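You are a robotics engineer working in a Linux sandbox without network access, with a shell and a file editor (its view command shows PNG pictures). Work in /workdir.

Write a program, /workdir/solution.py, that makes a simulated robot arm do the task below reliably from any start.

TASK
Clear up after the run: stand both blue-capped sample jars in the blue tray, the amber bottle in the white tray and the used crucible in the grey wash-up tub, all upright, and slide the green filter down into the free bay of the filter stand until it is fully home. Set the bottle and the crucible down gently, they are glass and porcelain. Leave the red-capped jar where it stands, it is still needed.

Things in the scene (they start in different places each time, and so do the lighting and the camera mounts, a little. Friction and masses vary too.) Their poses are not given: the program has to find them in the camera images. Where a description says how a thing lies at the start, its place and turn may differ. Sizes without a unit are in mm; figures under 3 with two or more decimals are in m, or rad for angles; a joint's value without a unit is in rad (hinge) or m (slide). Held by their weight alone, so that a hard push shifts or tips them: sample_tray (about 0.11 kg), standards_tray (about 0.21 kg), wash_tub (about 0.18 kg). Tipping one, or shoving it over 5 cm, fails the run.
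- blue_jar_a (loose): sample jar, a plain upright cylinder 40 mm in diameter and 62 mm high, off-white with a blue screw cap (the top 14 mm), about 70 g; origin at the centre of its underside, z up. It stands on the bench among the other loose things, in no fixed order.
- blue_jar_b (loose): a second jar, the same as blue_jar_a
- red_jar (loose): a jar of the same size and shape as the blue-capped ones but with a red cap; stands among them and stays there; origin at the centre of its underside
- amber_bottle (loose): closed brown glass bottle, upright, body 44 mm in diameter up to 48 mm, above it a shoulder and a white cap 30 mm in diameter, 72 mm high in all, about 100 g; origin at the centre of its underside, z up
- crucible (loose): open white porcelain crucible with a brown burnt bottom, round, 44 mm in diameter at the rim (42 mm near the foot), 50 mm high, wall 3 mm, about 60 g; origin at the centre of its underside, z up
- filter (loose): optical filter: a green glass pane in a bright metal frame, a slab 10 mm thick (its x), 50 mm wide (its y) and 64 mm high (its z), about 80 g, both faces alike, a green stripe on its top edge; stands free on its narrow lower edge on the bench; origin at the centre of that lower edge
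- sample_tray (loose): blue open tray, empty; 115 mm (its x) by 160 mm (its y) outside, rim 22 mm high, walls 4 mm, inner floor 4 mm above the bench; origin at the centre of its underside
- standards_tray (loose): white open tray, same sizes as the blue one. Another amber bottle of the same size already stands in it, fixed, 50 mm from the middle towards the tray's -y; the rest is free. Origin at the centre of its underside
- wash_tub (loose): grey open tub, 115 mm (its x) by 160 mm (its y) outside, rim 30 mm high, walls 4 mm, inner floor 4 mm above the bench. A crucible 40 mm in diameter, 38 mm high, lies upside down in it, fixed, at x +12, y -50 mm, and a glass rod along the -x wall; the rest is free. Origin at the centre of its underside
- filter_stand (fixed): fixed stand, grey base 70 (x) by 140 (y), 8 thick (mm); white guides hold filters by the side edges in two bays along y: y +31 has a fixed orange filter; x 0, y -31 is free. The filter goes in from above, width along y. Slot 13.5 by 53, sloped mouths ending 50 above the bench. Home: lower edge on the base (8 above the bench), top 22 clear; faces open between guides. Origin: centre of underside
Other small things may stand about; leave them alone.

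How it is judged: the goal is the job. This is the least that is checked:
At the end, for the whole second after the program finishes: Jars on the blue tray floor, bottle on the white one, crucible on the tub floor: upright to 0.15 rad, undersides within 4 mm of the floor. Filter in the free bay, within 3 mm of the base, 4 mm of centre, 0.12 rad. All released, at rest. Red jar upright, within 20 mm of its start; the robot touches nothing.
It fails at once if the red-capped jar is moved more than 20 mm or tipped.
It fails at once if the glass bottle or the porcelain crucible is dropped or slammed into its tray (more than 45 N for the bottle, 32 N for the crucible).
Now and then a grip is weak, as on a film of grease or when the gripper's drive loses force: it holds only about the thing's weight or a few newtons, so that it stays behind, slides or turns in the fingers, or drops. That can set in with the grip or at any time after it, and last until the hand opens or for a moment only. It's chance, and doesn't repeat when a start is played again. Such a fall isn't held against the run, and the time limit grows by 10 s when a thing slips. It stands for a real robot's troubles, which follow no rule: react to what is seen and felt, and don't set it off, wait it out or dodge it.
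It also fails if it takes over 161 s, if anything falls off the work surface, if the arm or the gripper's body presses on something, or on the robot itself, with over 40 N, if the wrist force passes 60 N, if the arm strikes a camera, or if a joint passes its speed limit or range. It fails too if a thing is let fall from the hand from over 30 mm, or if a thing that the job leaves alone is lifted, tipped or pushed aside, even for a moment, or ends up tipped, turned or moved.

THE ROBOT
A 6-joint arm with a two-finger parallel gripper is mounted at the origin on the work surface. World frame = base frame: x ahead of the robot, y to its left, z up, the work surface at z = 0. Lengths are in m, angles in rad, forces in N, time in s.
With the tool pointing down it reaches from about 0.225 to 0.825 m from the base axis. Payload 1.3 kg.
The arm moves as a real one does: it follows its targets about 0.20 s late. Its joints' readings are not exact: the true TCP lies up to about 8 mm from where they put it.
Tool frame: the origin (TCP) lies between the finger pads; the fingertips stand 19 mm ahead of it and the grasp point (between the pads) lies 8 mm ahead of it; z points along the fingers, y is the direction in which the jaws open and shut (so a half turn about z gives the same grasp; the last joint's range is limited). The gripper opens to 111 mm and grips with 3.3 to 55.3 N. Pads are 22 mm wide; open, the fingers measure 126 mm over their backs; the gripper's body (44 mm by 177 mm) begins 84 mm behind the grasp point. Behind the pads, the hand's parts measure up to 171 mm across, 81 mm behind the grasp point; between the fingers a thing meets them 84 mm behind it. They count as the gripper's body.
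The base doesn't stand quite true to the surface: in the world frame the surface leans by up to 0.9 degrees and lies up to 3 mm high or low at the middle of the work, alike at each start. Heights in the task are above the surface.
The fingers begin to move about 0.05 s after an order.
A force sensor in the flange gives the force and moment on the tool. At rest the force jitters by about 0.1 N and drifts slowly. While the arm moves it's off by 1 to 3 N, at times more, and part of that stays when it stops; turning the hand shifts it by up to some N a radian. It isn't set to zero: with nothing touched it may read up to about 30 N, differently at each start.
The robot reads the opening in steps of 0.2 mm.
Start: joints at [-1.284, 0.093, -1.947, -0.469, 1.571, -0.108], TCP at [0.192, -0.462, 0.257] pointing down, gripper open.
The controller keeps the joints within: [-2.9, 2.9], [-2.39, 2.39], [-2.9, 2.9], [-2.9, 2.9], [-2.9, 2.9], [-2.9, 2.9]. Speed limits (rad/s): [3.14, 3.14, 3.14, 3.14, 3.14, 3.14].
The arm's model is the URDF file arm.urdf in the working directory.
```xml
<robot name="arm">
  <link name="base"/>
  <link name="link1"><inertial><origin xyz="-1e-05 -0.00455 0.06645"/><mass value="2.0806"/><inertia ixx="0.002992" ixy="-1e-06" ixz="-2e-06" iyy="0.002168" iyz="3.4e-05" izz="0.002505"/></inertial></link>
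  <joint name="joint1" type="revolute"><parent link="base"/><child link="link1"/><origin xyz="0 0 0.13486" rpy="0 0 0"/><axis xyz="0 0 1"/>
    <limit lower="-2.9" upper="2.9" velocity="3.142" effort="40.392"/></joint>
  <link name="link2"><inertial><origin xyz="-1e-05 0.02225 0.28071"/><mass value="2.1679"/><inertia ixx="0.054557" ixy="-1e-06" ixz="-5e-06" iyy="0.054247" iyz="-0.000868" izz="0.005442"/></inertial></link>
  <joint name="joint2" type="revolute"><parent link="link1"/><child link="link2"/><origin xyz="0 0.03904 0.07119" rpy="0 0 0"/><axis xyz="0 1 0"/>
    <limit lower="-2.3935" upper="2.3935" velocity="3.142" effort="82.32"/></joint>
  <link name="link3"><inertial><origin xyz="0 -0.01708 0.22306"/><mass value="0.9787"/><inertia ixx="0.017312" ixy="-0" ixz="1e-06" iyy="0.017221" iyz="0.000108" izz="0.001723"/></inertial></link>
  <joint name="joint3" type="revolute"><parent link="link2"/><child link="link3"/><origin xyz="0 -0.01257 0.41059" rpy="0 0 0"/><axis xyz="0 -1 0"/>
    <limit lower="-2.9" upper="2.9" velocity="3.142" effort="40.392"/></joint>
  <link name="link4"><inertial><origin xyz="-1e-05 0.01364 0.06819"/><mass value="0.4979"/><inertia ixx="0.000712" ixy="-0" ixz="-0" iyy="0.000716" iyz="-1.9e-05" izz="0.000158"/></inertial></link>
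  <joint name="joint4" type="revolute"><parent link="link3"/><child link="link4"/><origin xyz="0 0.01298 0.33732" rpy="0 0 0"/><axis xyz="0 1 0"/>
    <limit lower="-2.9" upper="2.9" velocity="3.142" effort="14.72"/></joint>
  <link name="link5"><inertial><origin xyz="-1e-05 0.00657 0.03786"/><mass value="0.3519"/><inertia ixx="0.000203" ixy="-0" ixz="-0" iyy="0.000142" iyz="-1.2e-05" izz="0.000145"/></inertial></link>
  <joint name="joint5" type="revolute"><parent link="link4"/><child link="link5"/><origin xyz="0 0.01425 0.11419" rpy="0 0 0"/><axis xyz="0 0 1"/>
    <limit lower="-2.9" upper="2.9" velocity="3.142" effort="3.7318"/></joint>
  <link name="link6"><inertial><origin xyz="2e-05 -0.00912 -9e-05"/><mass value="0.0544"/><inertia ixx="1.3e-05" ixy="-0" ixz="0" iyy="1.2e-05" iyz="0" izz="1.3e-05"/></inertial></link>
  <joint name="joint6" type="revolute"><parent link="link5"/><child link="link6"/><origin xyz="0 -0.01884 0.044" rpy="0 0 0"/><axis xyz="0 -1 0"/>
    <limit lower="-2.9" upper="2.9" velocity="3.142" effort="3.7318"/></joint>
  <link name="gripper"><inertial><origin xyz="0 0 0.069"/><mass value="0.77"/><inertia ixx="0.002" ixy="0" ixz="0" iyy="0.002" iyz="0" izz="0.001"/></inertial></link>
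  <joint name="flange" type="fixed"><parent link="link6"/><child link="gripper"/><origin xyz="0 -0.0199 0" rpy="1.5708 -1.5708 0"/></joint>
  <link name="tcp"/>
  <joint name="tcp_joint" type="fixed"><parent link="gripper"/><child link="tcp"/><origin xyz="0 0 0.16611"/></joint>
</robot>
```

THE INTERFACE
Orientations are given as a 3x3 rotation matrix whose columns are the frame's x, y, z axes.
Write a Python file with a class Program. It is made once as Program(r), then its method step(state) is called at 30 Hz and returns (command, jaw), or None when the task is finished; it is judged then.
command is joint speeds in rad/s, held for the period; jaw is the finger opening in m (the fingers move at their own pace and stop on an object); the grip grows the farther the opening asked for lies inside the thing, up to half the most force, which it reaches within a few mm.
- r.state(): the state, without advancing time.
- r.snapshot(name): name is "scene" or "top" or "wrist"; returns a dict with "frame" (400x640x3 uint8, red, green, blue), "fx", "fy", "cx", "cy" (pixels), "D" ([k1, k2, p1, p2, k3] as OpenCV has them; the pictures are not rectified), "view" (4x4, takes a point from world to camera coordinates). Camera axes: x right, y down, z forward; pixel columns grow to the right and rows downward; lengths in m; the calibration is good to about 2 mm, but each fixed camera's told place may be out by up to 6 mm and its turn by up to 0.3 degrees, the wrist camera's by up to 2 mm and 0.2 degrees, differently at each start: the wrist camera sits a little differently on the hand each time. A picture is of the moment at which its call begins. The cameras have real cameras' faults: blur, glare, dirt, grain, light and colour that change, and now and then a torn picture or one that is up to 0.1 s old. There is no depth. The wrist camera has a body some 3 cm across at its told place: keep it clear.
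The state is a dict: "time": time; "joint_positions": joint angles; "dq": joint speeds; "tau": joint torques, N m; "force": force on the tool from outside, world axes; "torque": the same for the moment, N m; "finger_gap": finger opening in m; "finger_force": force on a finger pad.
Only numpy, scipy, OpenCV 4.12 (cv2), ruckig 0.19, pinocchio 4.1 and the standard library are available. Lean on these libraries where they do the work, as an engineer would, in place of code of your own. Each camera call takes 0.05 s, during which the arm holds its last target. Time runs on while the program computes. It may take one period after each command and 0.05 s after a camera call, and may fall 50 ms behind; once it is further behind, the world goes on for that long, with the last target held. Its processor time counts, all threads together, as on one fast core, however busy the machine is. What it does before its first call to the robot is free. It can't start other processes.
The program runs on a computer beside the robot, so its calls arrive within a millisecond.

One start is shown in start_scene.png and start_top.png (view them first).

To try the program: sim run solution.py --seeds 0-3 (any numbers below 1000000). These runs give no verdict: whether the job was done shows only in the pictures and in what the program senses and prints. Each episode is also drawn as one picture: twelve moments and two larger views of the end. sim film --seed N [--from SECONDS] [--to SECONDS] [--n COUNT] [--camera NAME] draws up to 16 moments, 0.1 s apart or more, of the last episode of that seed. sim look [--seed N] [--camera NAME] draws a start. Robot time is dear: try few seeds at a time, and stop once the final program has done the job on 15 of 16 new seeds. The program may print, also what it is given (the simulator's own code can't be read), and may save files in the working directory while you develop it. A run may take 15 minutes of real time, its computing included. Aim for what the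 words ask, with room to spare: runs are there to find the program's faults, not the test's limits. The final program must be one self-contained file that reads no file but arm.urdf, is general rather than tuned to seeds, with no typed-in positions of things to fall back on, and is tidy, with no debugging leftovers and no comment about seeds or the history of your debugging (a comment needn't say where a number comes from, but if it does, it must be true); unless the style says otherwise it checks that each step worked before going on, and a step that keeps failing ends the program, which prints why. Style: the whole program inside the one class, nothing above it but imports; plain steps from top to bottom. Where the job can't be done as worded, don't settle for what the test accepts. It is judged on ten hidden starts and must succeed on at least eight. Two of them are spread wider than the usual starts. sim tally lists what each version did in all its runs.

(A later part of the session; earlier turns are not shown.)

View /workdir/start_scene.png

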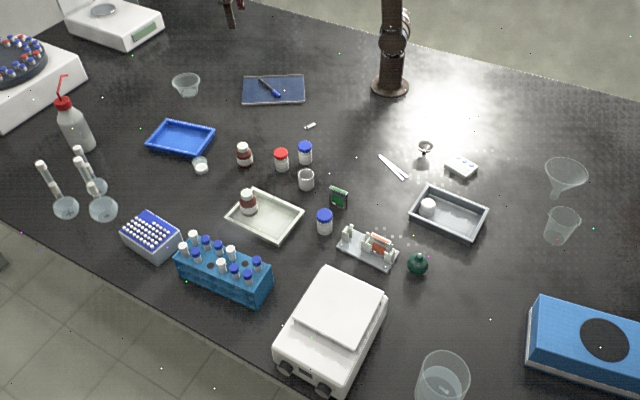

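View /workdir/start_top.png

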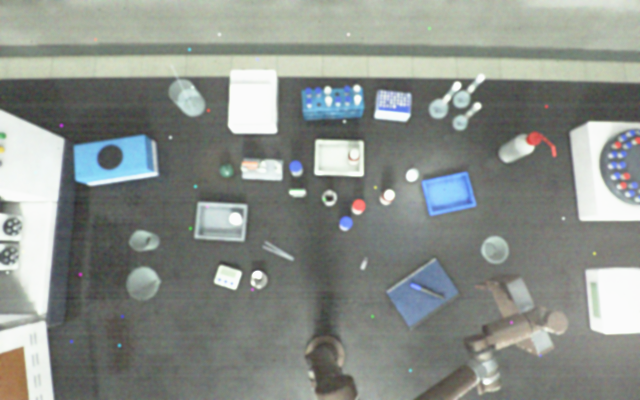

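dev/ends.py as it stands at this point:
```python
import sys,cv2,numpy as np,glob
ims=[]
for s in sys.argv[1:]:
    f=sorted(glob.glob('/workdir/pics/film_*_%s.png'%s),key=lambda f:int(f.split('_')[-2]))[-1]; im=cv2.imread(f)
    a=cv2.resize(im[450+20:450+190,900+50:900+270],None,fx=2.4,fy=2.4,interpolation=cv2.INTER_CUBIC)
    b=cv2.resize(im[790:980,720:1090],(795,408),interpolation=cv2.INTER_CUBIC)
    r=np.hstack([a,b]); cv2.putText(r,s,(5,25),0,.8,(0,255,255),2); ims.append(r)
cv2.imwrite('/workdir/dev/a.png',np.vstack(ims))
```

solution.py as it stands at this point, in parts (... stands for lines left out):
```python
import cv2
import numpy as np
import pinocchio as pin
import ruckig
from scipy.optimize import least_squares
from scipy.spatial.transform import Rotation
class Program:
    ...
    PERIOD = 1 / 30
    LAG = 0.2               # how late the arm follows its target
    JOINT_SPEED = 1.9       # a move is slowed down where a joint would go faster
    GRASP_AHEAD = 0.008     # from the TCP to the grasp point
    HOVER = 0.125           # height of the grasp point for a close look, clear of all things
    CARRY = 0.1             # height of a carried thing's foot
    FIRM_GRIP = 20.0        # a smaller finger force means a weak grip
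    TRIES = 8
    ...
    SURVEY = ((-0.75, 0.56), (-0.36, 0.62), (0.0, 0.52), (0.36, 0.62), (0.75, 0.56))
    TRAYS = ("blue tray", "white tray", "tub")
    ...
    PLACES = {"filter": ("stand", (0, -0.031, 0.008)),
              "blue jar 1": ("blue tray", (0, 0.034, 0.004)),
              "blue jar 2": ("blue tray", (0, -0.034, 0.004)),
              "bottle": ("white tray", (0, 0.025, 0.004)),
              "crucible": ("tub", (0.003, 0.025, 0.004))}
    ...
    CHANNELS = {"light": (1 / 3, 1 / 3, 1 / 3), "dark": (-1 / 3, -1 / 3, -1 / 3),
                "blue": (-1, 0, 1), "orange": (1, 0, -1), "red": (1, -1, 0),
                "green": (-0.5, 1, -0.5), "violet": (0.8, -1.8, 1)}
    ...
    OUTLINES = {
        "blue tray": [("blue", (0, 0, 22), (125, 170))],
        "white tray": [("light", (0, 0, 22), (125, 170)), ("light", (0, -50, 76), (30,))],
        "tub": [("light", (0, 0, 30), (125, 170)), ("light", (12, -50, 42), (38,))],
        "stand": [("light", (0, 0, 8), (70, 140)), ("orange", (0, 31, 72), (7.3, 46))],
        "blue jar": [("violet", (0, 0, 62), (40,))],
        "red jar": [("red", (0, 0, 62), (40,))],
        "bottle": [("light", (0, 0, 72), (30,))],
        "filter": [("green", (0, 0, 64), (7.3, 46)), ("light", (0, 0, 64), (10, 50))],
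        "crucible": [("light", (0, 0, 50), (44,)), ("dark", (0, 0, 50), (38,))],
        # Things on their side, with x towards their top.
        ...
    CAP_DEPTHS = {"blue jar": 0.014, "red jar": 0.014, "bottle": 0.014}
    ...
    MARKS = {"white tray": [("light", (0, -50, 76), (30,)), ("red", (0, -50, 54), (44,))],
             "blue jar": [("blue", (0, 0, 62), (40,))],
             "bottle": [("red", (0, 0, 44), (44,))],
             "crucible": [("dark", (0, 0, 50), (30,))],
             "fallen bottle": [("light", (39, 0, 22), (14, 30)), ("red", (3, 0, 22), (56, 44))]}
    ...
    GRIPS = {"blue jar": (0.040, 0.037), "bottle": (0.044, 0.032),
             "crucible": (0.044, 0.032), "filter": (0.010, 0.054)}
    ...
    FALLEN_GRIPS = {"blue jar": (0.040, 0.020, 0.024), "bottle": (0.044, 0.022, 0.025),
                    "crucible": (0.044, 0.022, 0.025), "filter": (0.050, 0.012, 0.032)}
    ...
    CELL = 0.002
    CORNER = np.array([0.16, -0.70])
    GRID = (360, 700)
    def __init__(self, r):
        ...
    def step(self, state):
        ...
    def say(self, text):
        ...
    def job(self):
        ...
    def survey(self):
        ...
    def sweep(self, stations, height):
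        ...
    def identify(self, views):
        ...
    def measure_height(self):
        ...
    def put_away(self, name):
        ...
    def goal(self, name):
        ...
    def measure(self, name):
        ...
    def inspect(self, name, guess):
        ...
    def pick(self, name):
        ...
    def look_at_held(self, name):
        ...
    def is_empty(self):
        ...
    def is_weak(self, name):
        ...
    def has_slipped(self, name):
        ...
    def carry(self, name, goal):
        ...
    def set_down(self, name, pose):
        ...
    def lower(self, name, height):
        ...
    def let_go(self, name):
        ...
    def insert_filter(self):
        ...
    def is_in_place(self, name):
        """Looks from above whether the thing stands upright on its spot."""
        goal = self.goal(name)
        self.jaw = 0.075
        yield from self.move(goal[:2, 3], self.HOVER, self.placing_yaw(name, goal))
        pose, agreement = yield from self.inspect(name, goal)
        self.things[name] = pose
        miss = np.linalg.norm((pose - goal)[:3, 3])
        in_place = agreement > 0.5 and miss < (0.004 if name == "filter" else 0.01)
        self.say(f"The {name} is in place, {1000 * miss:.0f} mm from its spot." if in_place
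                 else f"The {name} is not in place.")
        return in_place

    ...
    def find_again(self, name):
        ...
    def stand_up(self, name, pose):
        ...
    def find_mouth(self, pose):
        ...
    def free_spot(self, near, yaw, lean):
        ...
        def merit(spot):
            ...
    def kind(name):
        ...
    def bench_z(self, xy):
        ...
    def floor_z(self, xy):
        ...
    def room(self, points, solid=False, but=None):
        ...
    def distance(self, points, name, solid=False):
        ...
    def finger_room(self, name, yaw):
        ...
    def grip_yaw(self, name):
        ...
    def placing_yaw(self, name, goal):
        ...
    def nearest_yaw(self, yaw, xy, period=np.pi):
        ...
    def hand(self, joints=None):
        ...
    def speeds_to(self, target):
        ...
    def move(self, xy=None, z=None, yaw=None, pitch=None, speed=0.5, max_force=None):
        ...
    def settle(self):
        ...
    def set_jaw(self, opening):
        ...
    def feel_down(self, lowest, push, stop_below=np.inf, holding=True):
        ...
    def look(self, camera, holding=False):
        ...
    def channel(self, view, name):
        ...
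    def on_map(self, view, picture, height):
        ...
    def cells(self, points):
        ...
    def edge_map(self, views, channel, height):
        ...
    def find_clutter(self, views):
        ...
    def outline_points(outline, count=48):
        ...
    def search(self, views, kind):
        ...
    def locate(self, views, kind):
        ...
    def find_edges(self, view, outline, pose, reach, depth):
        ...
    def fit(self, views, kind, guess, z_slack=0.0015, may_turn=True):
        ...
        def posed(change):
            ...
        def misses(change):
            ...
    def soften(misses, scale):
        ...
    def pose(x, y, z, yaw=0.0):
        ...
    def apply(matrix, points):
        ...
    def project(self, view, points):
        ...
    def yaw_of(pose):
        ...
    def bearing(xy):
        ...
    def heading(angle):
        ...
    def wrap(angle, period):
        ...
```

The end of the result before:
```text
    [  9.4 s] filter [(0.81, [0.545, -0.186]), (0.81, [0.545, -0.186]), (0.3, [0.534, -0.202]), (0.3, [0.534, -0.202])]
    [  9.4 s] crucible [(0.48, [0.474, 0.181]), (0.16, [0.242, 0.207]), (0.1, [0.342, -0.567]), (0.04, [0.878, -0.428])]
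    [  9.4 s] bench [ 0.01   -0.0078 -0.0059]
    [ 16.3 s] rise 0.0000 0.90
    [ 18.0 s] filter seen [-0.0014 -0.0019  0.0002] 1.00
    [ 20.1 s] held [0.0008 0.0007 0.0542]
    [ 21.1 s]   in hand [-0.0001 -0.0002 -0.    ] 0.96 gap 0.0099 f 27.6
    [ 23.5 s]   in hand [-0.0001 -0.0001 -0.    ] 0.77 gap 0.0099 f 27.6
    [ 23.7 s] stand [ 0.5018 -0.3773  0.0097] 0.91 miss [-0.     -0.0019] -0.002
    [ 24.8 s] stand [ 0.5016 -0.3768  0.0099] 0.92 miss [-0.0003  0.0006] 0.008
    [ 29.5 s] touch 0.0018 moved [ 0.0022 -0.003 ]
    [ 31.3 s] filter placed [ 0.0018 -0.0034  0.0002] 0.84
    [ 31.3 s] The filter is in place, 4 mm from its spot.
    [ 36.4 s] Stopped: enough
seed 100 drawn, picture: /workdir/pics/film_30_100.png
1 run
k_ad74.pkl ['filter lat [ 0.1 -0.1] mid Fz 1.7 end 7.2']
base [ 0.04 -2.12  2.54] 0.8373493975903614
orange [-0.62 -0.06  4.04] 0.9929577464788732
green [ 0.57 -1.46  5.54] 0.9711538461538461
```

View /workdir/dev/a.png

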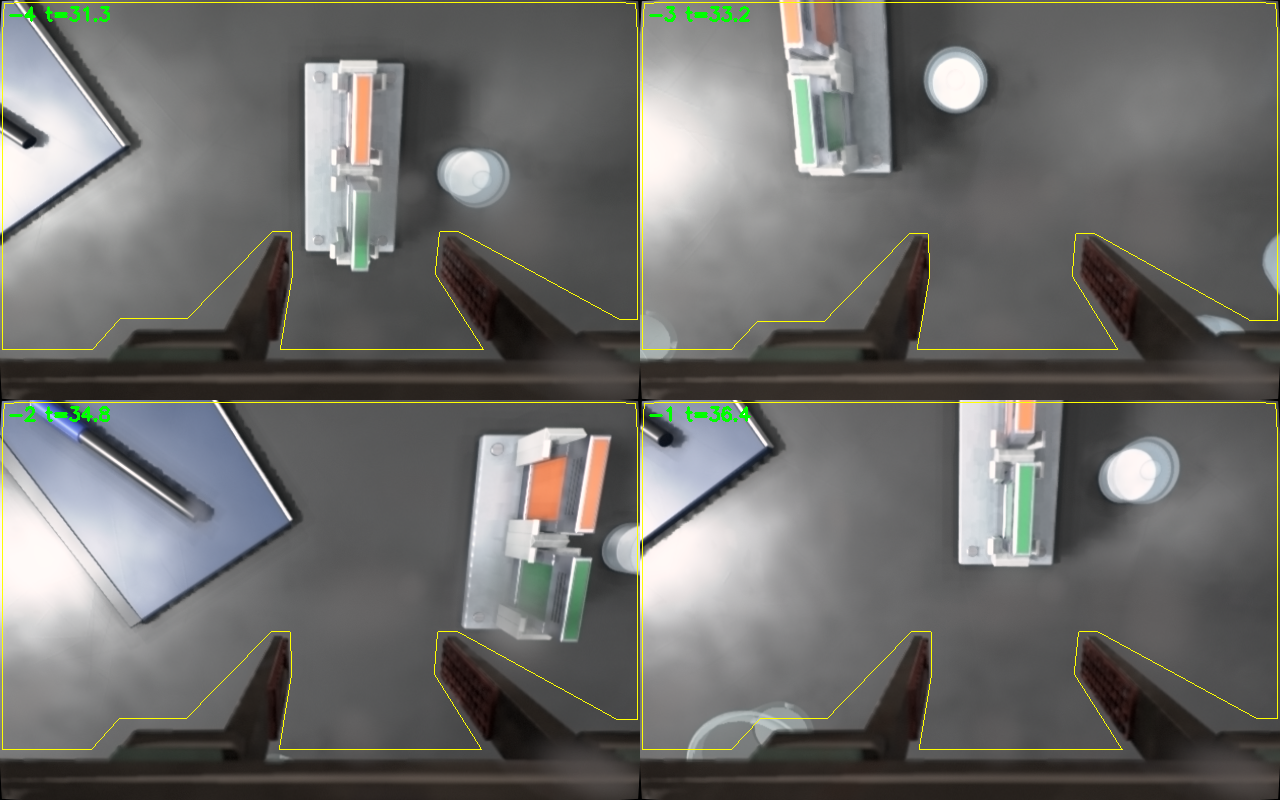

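```bash
cd /workdir; sed -i 's/miss < (0.004 if name == "filter"/miss < (0.006 if name == "filter"/' dev/master.py; grep -v '#DBG' dev/master.py > solution.py; md5sum solution.py; sim run solution.py --seeds 104-107 | grep -v drawn; sim run solution.py --seeds 108-111 | grep -v drawn; python dev/ends.py 104 105 106 107; cp dev/a.png dev/b.png; python dev/ends.py 108 109 110 111
```

View /workdir/dev/b.png

View /workdir/dev/a.png

```text
4eb28780c1c02564d0773a85c93f5b1f  solution.py
seed 104: ran (90.08 s, 3.63 s of it while the program computed)
  peaks (forces smoothed over 0.04 s; joint_speed as a share of its limit): {'wrist_N': 6.84, 'joint_speed': 0.63}
  printed:
    [ 33.1 s] The filter is in place, 1 mm from its spot.
    [ 47.3 s] The blue jar 1 is in place, 2 mm from its spot.
    [ 60.4 s] The blue jar 2 is in place, 1 mm from its spot.
    [ 74.7 s] The bottle is in place, 1 mm from its spot.
    [ 87.7 s] The crucible is in place, 2 mm from its spot.
    [ 88.8 s] Job done.
seed 105: ran (90.4 s, 4.02 s of it while the program computed)
  peaks (forces smoothed over 0.04 s; joint_speed as a share of its limit): {'wrist_N': 7.55, 'joint_speed': 0.49}
  printed:
    [ 33.8 s] The filter is in place, 1 mm from its spot.
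    [ 46.7 s] The blue jar 1 is in place, 3 mm from its spot.
    [ 60.7 s] The blue jar 2 is in place, 4 mm from its spot.
    [ 74.1 s] The bottle is in place, 4 mm from its spot.
    [ 88.0 s] The crucible is in place, 4 mm from its spot.
    [ 89.1 s] Job done.
seed 106: ran (90.52 s, 3.86 s of it while the program computed)
  peaks (forces smoothed over 0.04 s; joint_speed as a share of its limit): {'wrist_N': 5.13, 'joint_speed': 0.58}
  printed:
    [ 32.2 s] The filter is in place, 1 mm from its spot.
    [ 44.7 s] The blue jar 1 is in place, 2 mm from its spot.
    [ 57.1 s] The blue jar 2 is in place, 2 mm from its spot.
    [ 61.6 s] The grip on the bottle is weak (6 N).
    [ 74.6 s] The bottle is in place, 2 mm from its spot.
    [ 88.1 s] The crucible is in place, 0 mm from its spot.
    [ 89.2 s] Job done.
seed 107: ran (88.58 s, 3.91 s of it while the program computed)
  peaks (forces smoothed over 0.04 s; joint_speed as a share of its limit): {'wrist_N': 4.04, 'joint_speed': 0.63}
  printed:
    [ 34.3 s] The filter is in place, 2 mm from its spot.
    [ 47.0 s] The blue jar 1 is in place, 3 mm from its spot.
    [ 59.2 s] The blue jar 2 is in place, 2 mm from its spot.
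    [ 72.1 s] The bottle is in place, 2 mm from its spot.
    [ 86.2 s] The crucible is in place, 3 mm from its spot.
    [ 87.3 s] Job done.
4 run
seed 108: ran (90.68 s, 3.98 s of it while the program computed)
  peaks (forces smoothed over 0.04 s; joint_speed as a share of its limit): {'wrist_N': 7.75, 'joint_speed': 0.41}
  printed:
    [ 34.3 s] The filter is in place, 1 mm from its spot.
    [ 47.8 s] The blue jar 1 is in place, 1 mm from its spot.
    [ 58.9 s] The blue jar 2 is in place, 0 mm from its spot.
    [ 71.0 s] The bottle is in place, 1 mm from its spot.
    [ 75.1 s] The grip on the crucible is weak (5 N).
    [ 88.3 s] The crucible is in place, 2 mm from its spot.
    [ 89.4 s] Job done.
seed 109: ran (83.95 s, 3.72 s of it while the program computed)
  peaks (forces smoothed over 0.04 s; joint_speed as a share of its limit): {'wrist_N': 11.89, 'joint_speed': 0.56}
  printed:
    [ 30.6 s] The filter is in place, 3 mm from its spot.
    [ 43.4 s] The blue jar 1 is in place, 4 mm from its spot.
    [ 56.3 s] The blue jar 2 is in place, 4 mm from its spot.
    [ 68.9 s] The bottle is in place, 4 mm from its spot.
    [ 81.6 s] The crucible is in place, 5 mm from its spot.
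    [ 82.7 s] Job done.
seed 110: ran (92.79 s, 3.86 s of it while the program computed)
  peaks (forces smoothed over 0.04 s; joint_speed as a share of its limit): {'wrist_N': 5.87, 'joint_speed': 0.57}
  printed:
    [ 33.9 s] The filter is in place, 3 mm from its spot.
    [ 47.1 s] The blue jar 1 is in place, 2 mm from its spot.
    [ 59.8 s] The blue jar 2 is in place, 2 mm from its spot.
    [ 73.1 s] The bottle is in place, 2 mm from its spot.
    [ 77.9 s] The grip on the crucible is weak (10 N).
    [ 90.5 s] The crucible is in place, 3 mm from its spot.
    [ 91.5 s] Job done.
seed 111: ran (87.18 s, 3.98 s of it while the program computed)
  peaks (forces smoothed over 0.04 s; joint_speed as a share of its limit): {'wrist_N': 3.55, 'joint_speed': 0.59}
  printed:
    [ 32.7 s] The filter is in place, 1 mm from its spot.
    [ 46.2 s] The blue jar 1 is in place, 1 mm from its spot.
    [ 59.5 s] The blue jar 2 is in place, 2 mm from its spot.
    [ 72.8 s] The bottle is in place, 1 mm from its spot.
    [ 84.8 s] The crucible is in place, 1 mm from its spot.
    [ 85.9 s] Job done.
4 run
```

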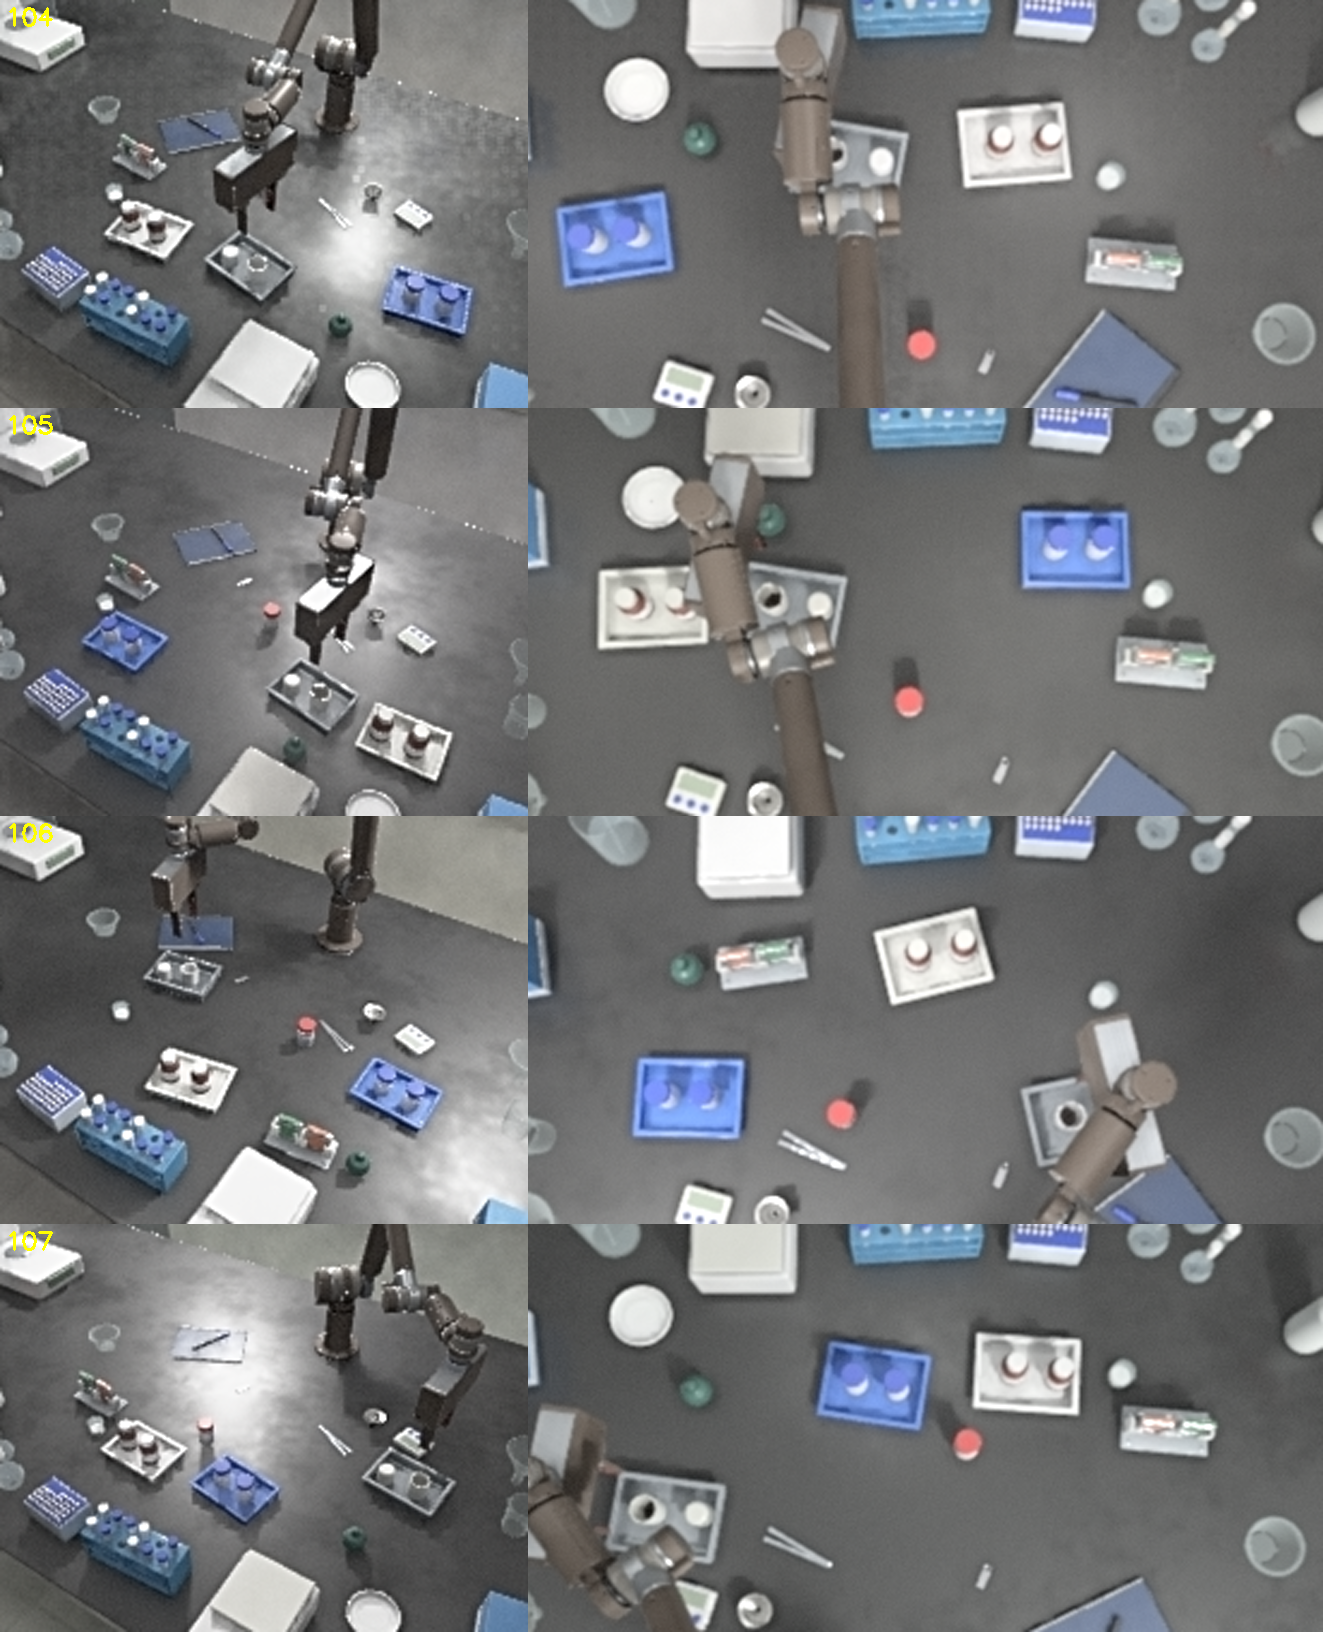

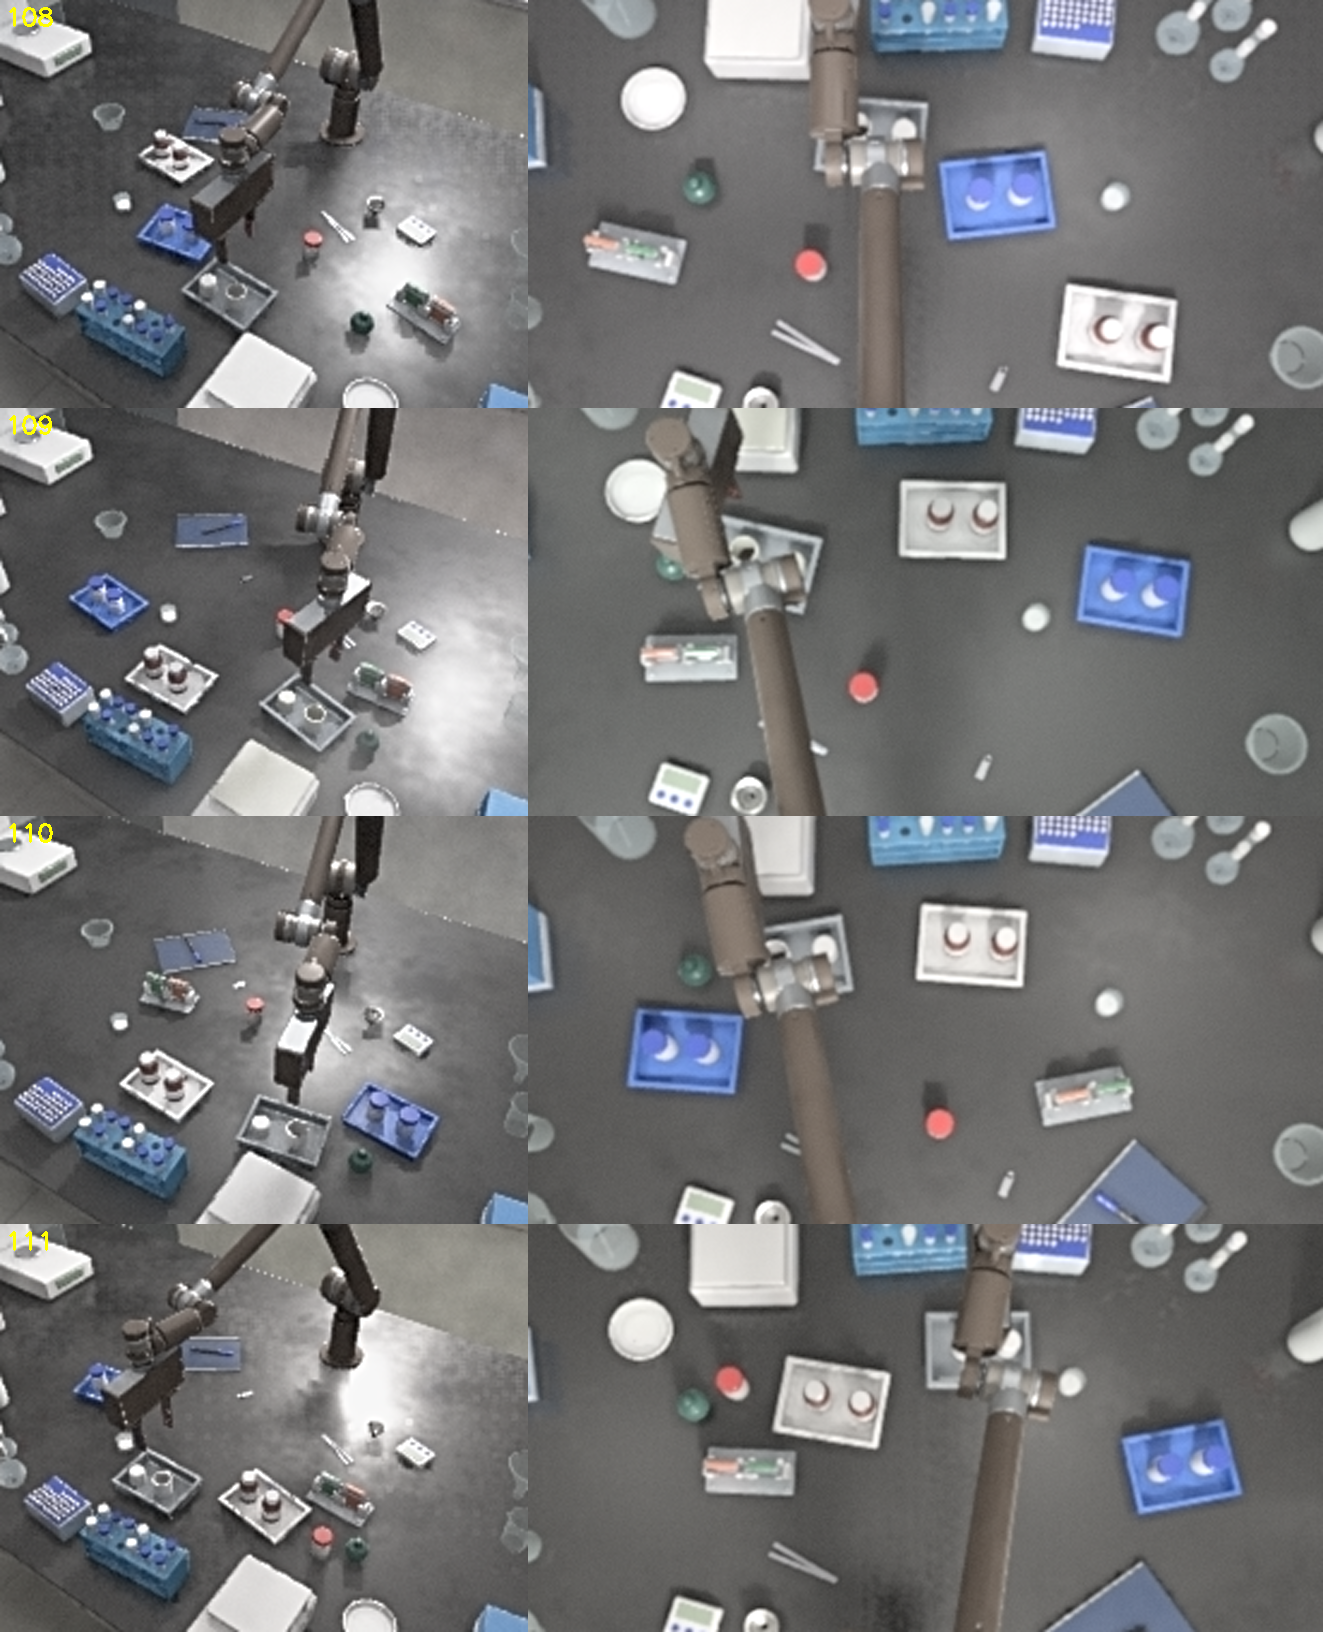

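```bash
cd /workdir; sim run solution.py --seeds 112-115 | grep -v drawn; sim run solution.py --seeds 116-119 | grep -v drawn; python dev/ends.py 112 113 114 115; cp dev/a.png dev/b.png; python dev/ends.py 116 117 118 119
```

View /workdir/dev/b.png

View /workdir/dev/a.png

```text
seed 112: ran (88.16 s, 3.89 s of it while the program computed)
  peaks (forces smoothed over 0.04 s; joint_speed as a share of its limit): {'wrist_N': 4.13, 'joint_speed': 0.57}
  printed:
    [ 32.7 s] The filter is in place, 2 mm from its spot.
    [ 44.7 s] The blue jar 1 is in place, 1 mm from its spot.
    [ 57.4 s] The blue jar 2 is in place, 1 mm from its spot.
    [ 72.1 s] The bottle is in place, 3 mm from its spot.
    [ 85.8 s] The crucible is in place, 4 mm from its spot.
    [ 86.9 s] Job done.
seed 113: ran (89.81 s, 3.86 s of it while the program computed)
  peaks (forces smoothed over 0.04 s; joint_speed as a share of its limit): {'wrist_N': 6.1, 'joint_speed': 0.63}
  printed:
    [ 33.7 s] The filter is in place, 2 mm from its spot.
    [ 45.8 s] The blue jar 1 is in place, 2 mm from its spot.
    [ 61.0 s] The blue jar 2 is in place, 0 mm from its spot.
    [ 74.7 s] The bottle is in place, 1 mm from its spot.
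    [ 87.4 s] The crucible is in place, 1 mm from its spot.
    [ 88.5 s] Job done.
seed 114: ran (92.3 s, 3.77 s of it while the program computed)
  peaks (forces smoothed over 0.04 s; joint_speed as a share of its limit): {'wrist_N': 6.56, 'joint_speed': 0.55}
  printed:
    [ 30.5 s] The filter is in place, 1 mm from its spot.
    [ 44.4 s] The blue jar 1 is in place, 3 mm from its spot.
    [ 59.2 s] The blue jar 2 is in place, 3 mm from its spot.
    [ 72.5 s] The bottle is in place, 2 mm from its spot.
    [ 76.7 s] The grip on the crucible is weak (9 N).
    [ 89.9 s] The crucible is in place, 3 mm from its spot.
    [ 91.0 s] Job done.
seed 115: ran (94.56 s, 3.91 s of it while the program computed)
  peaks (forces smoothed over 0.04 s; joint_speed as a share of its limit): {'wrist_N': 7.58, 'joint_speed': 0.63}
  printed:
    [ 31.9 s] The filter is in place, 0 mm from its spot.
    [ 45.3 s] The blue jar 1 is in place, 4 mm from its spot.
    [ 50.8 s] The blue jar 2 has slipped in the fingers.
    [ 66.1 s] The blue jar 2 is in place, 3 mm from its spot.
    [ 79.4 s] The bottle is in place, 2 mm from its spot.
    [ 92.2 s] The crucible is in place, 3 mm from its spot.
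    [ 93.3 s] Job done.
4 run
seed 116: ran (87.88 s, 4.02 s of it while the program computed)
  peaks (forces smoothed over 0.04 s; joint_speed as a share of its limit): {'wrist_N': 7.72, 'joint_speed': 0.5}
  printed:
    [ 33.3 s] The filter is in place, 1 mm from its spot.
    [ 46.4 s] The blue jar 1 is in place, 1 mm from its spot.
    [ 58.0 s] The blue jar 2 is in place, 2 mm from its spot.
    [ 71.7 s] The crucible is in place, 1 mm from its spot.
    [ 85.5 s] The bottle is in place, 2 mm from its spot.
    [ 86.6 s] Job done.
seed 117: ran (89.47 s, 4.03 s of it while the program computed)
  peaks (forces smoothed over 0.04 s; joint_speed as a share of its limit): {'wrist_N': 5.63, 'joint_speed': 0.62}
  printed:
    [ 31.8 s] The filter is in place, 2 mm from its spot.
    [ 45.1 s] The blue jar 1 is in place, 1 mm from its spot.
    [ 59.1 s] The blue jar 2 is in place, 2 mm from its spot.
    [ 73.3 s] The bottle is in place, 2 mm from its spot.
    [ 87.1 s] The crucible is in place, 3 mm from its spot.
    [ 88.2 s] Job done.
seed 118: ran (99.07 s, 4.06 s of it while the program computed)
  peaks (forces smoothed over 0.04 s; joint_speed as a share of its limit): {'wrist_N': 9.13, 'joint_speed': 0.47}
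  printed:
    [ 29.2 s] The blue jar 1 is in place, 2 mm from its spot.
    [ 45.8 s] The filter is in place, 2 mm from its spot.
    [ 49.9 s] The grip on the blue jar 2 is weak (4 N).
    [ 58.3 s] The blue jar 2 has slipped in the fingers.
    [ 69.0 s] The blue jar 2 is in place, 1 mm from its spot.
    [ 83.4 s] The bottle is in place, 0 mm from its spot.
    [ 96.7 s] The crucible is in place, 2 mm from its spot.
    [ 97.8 s] Job done.
seed 119: ran (86.03 s, 3.97 s of it while the program computed)
  peaks (forces smoothed over 0.04 s; joint_speed as a share of its limit): {'wrist_N': 4.6, 'joint_speed': 0.52}
  printed:
    [ 30.0 s] The filter is in place, 1 mm from its spot.
    [ 42.9 s] The blue jar 1 is in place, 3 mm from its spot.
    [ 58.0 s] The blue jar 2 is in place, 4 mm from its spot.
    [ 71.1 s] The bottle is in place, 2 mm from its spot.
    [ 83.7 s] The crucible is in place, 3 mm from its spot.
    [ 84.7 s] Job done.
4 run
```

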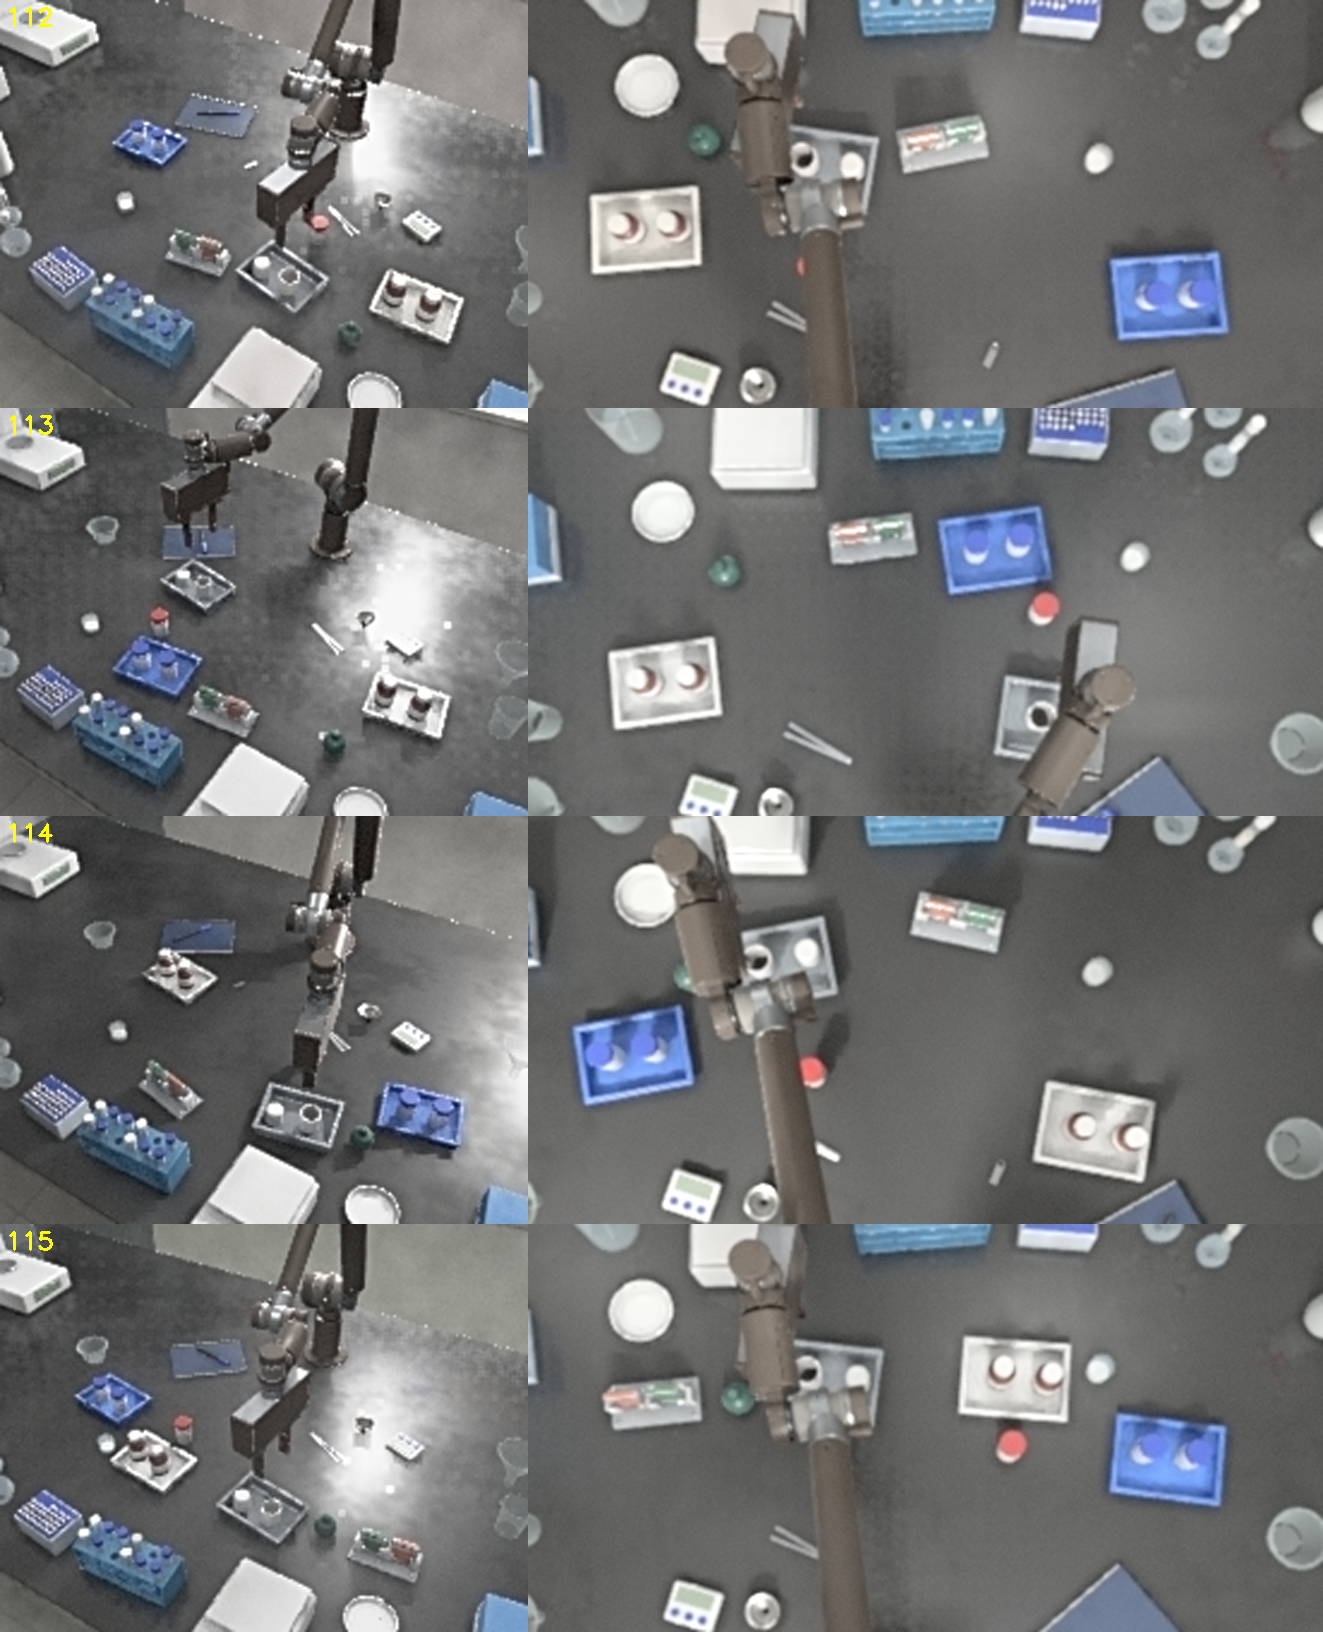

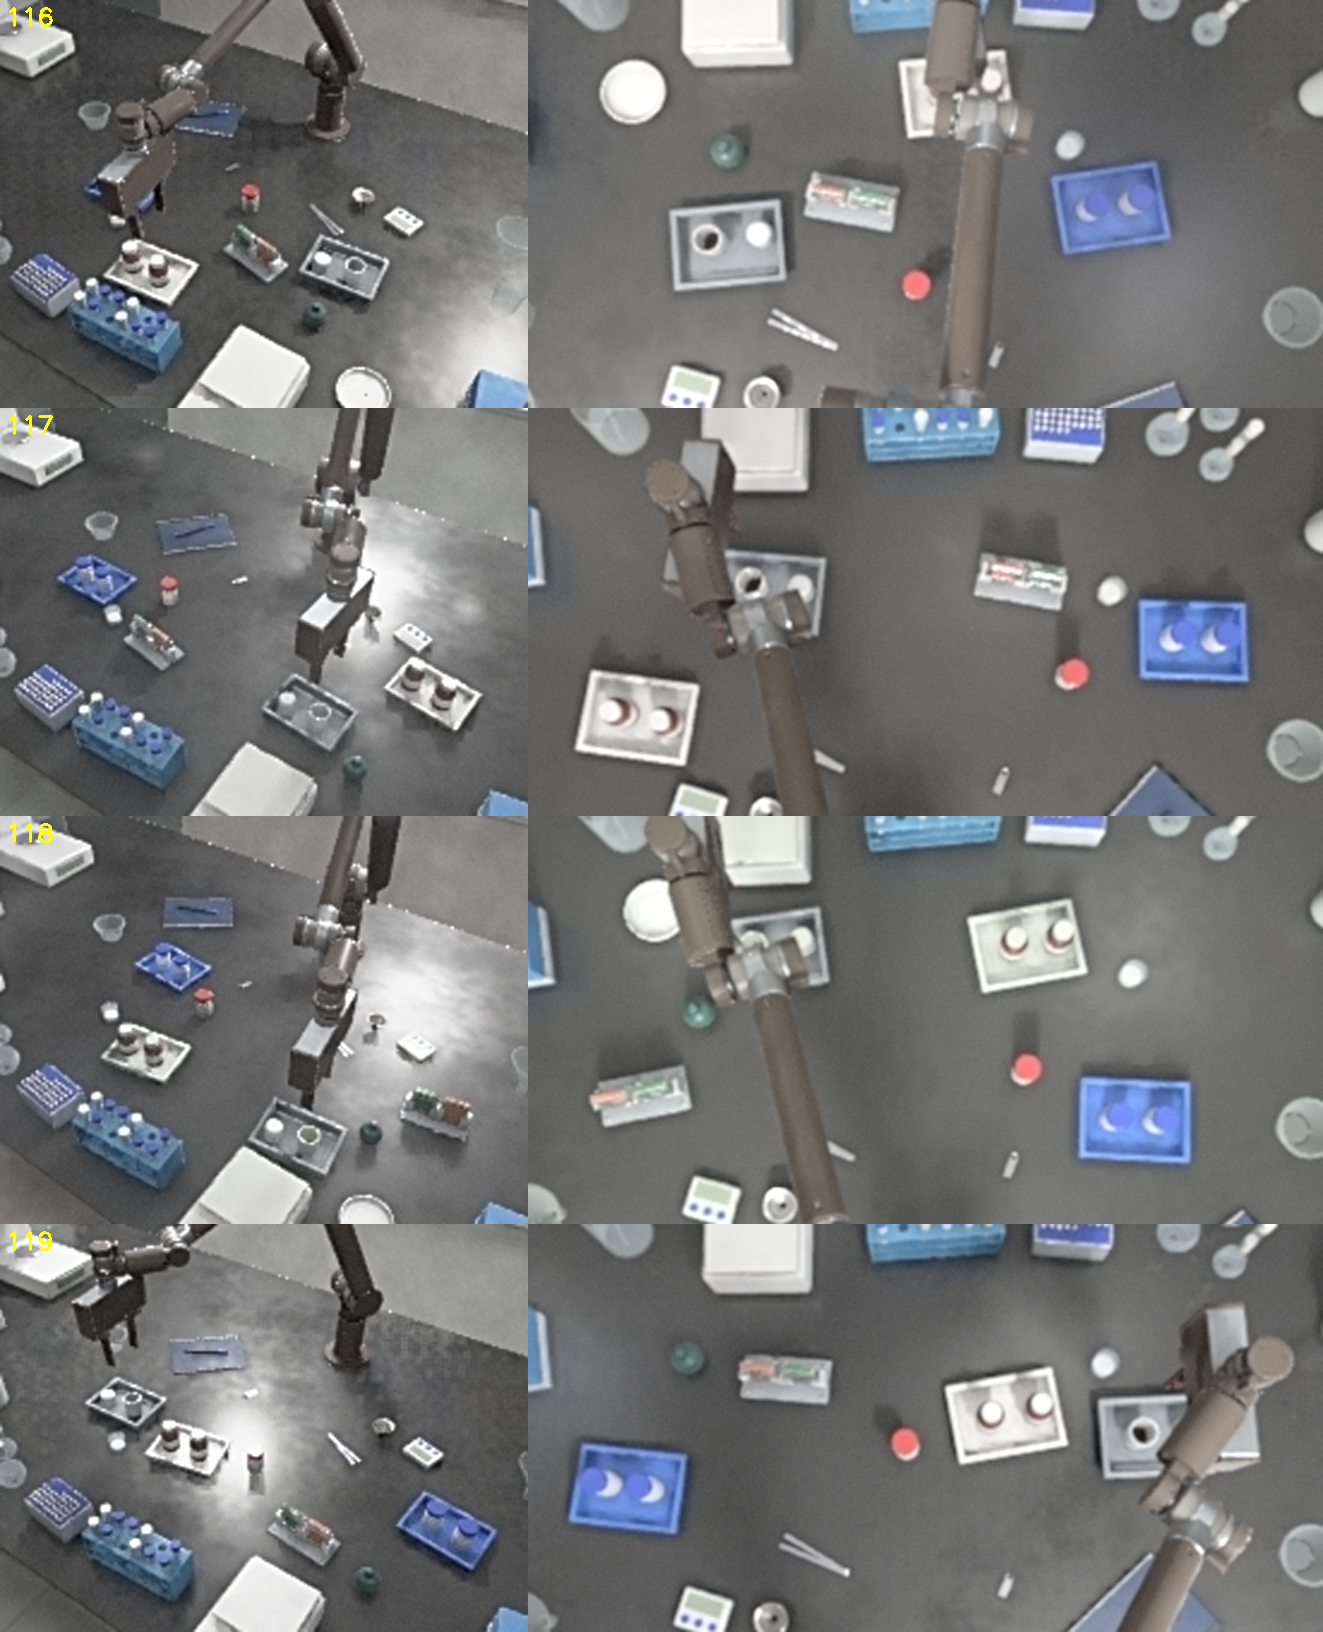

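```bash
cd /workdir; md5sum solution.py; grep -n -i 'dbg\|seed\|pickle\|open(' solution.py; awk 'length>120' solution.py; head -12 solution.py; sim tally | tail -30
```

```text
4eb28780c1c02564d0773a85c93f5b1f  solution.py
import cv2
import numpy as np
import pinocchio as pin
import ruckig
from scipy.optimize import least_squares
from scipy.spatial.transform import Rotation


class Program:
    """Clears the bench: jars, bottle and crucible to their trays, the filter into its stand.

    The job is one generator (job) that yields joint speeds; step takes one value per period.
versions 1-2: 6 runs
version 3, dev/run.py: 2 runs, on seeds 4-5; peak wrist force 10 N, highest fall 10 mm, largest shift of a thing to be left alone 0 mm
version 4, dev/run.py: 4 runs, on seeds 6-9; peak wrist force 12 N, highest fall 0 mm, largest shift of a thing to be left alone 0 mm
version 5, dev/run.py: 1 runs, on seeds 6; peak wrist force 3 N, highest fall 45 mm, largest shift of a thing to be left alone 0 mm
version 6, dev/run.py: 1 runs, on seeds 10; peak wrist force 6 N, highest fall 78 mm, largest shift of a thing to be left alone 0 mm
version 7, dev/run.py: 1 runs, on seeds 11; peak wrist force 4 N, highest fall 66 mm, largest shift of a thing to be left alone 0 mm
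version 8, dev/run.py: 4 runs, on seeds 12-15; peak wrist force 8 N, highest fall 0 mm, largest shift of a thing to be left alone 0 mm
version 9, dev/run.py: 1 runs, on seeds 16; peak wrist force 15 N, highest fall 86 mm, largest shift of a thing to be left alone 0 mm
version 10, dev/run.py: 1 runs, on seeds 17; peak wrist force 3 N, highest fall 65 mm, largest shift of a thing to be left alone 0 mm
version 11, dev/run.py: 4 runs, on seeds 18-21; peak wrist force 7 N, highest fall 0 mm, largest shift of a thing to be left alone 0 mm
version 12, solution.py: 4 runs, on seeds 100-103; peak wrist force 7 N, highest fall 0 mm, largest shift of a thing to be left alone 0 mm
version 13, dev/run.py: 1 runs, on seeds 100; peak wrist force 6 N, highest fall 0 mm, largest shift of a thing to be left alone 0 mm
version 14, solution.py as it stands: 16 runs, on seeds 104-119; peak wrist force 12 N, highest fall 0 mm, largest shift of a thing to be left alone 0 mm
```

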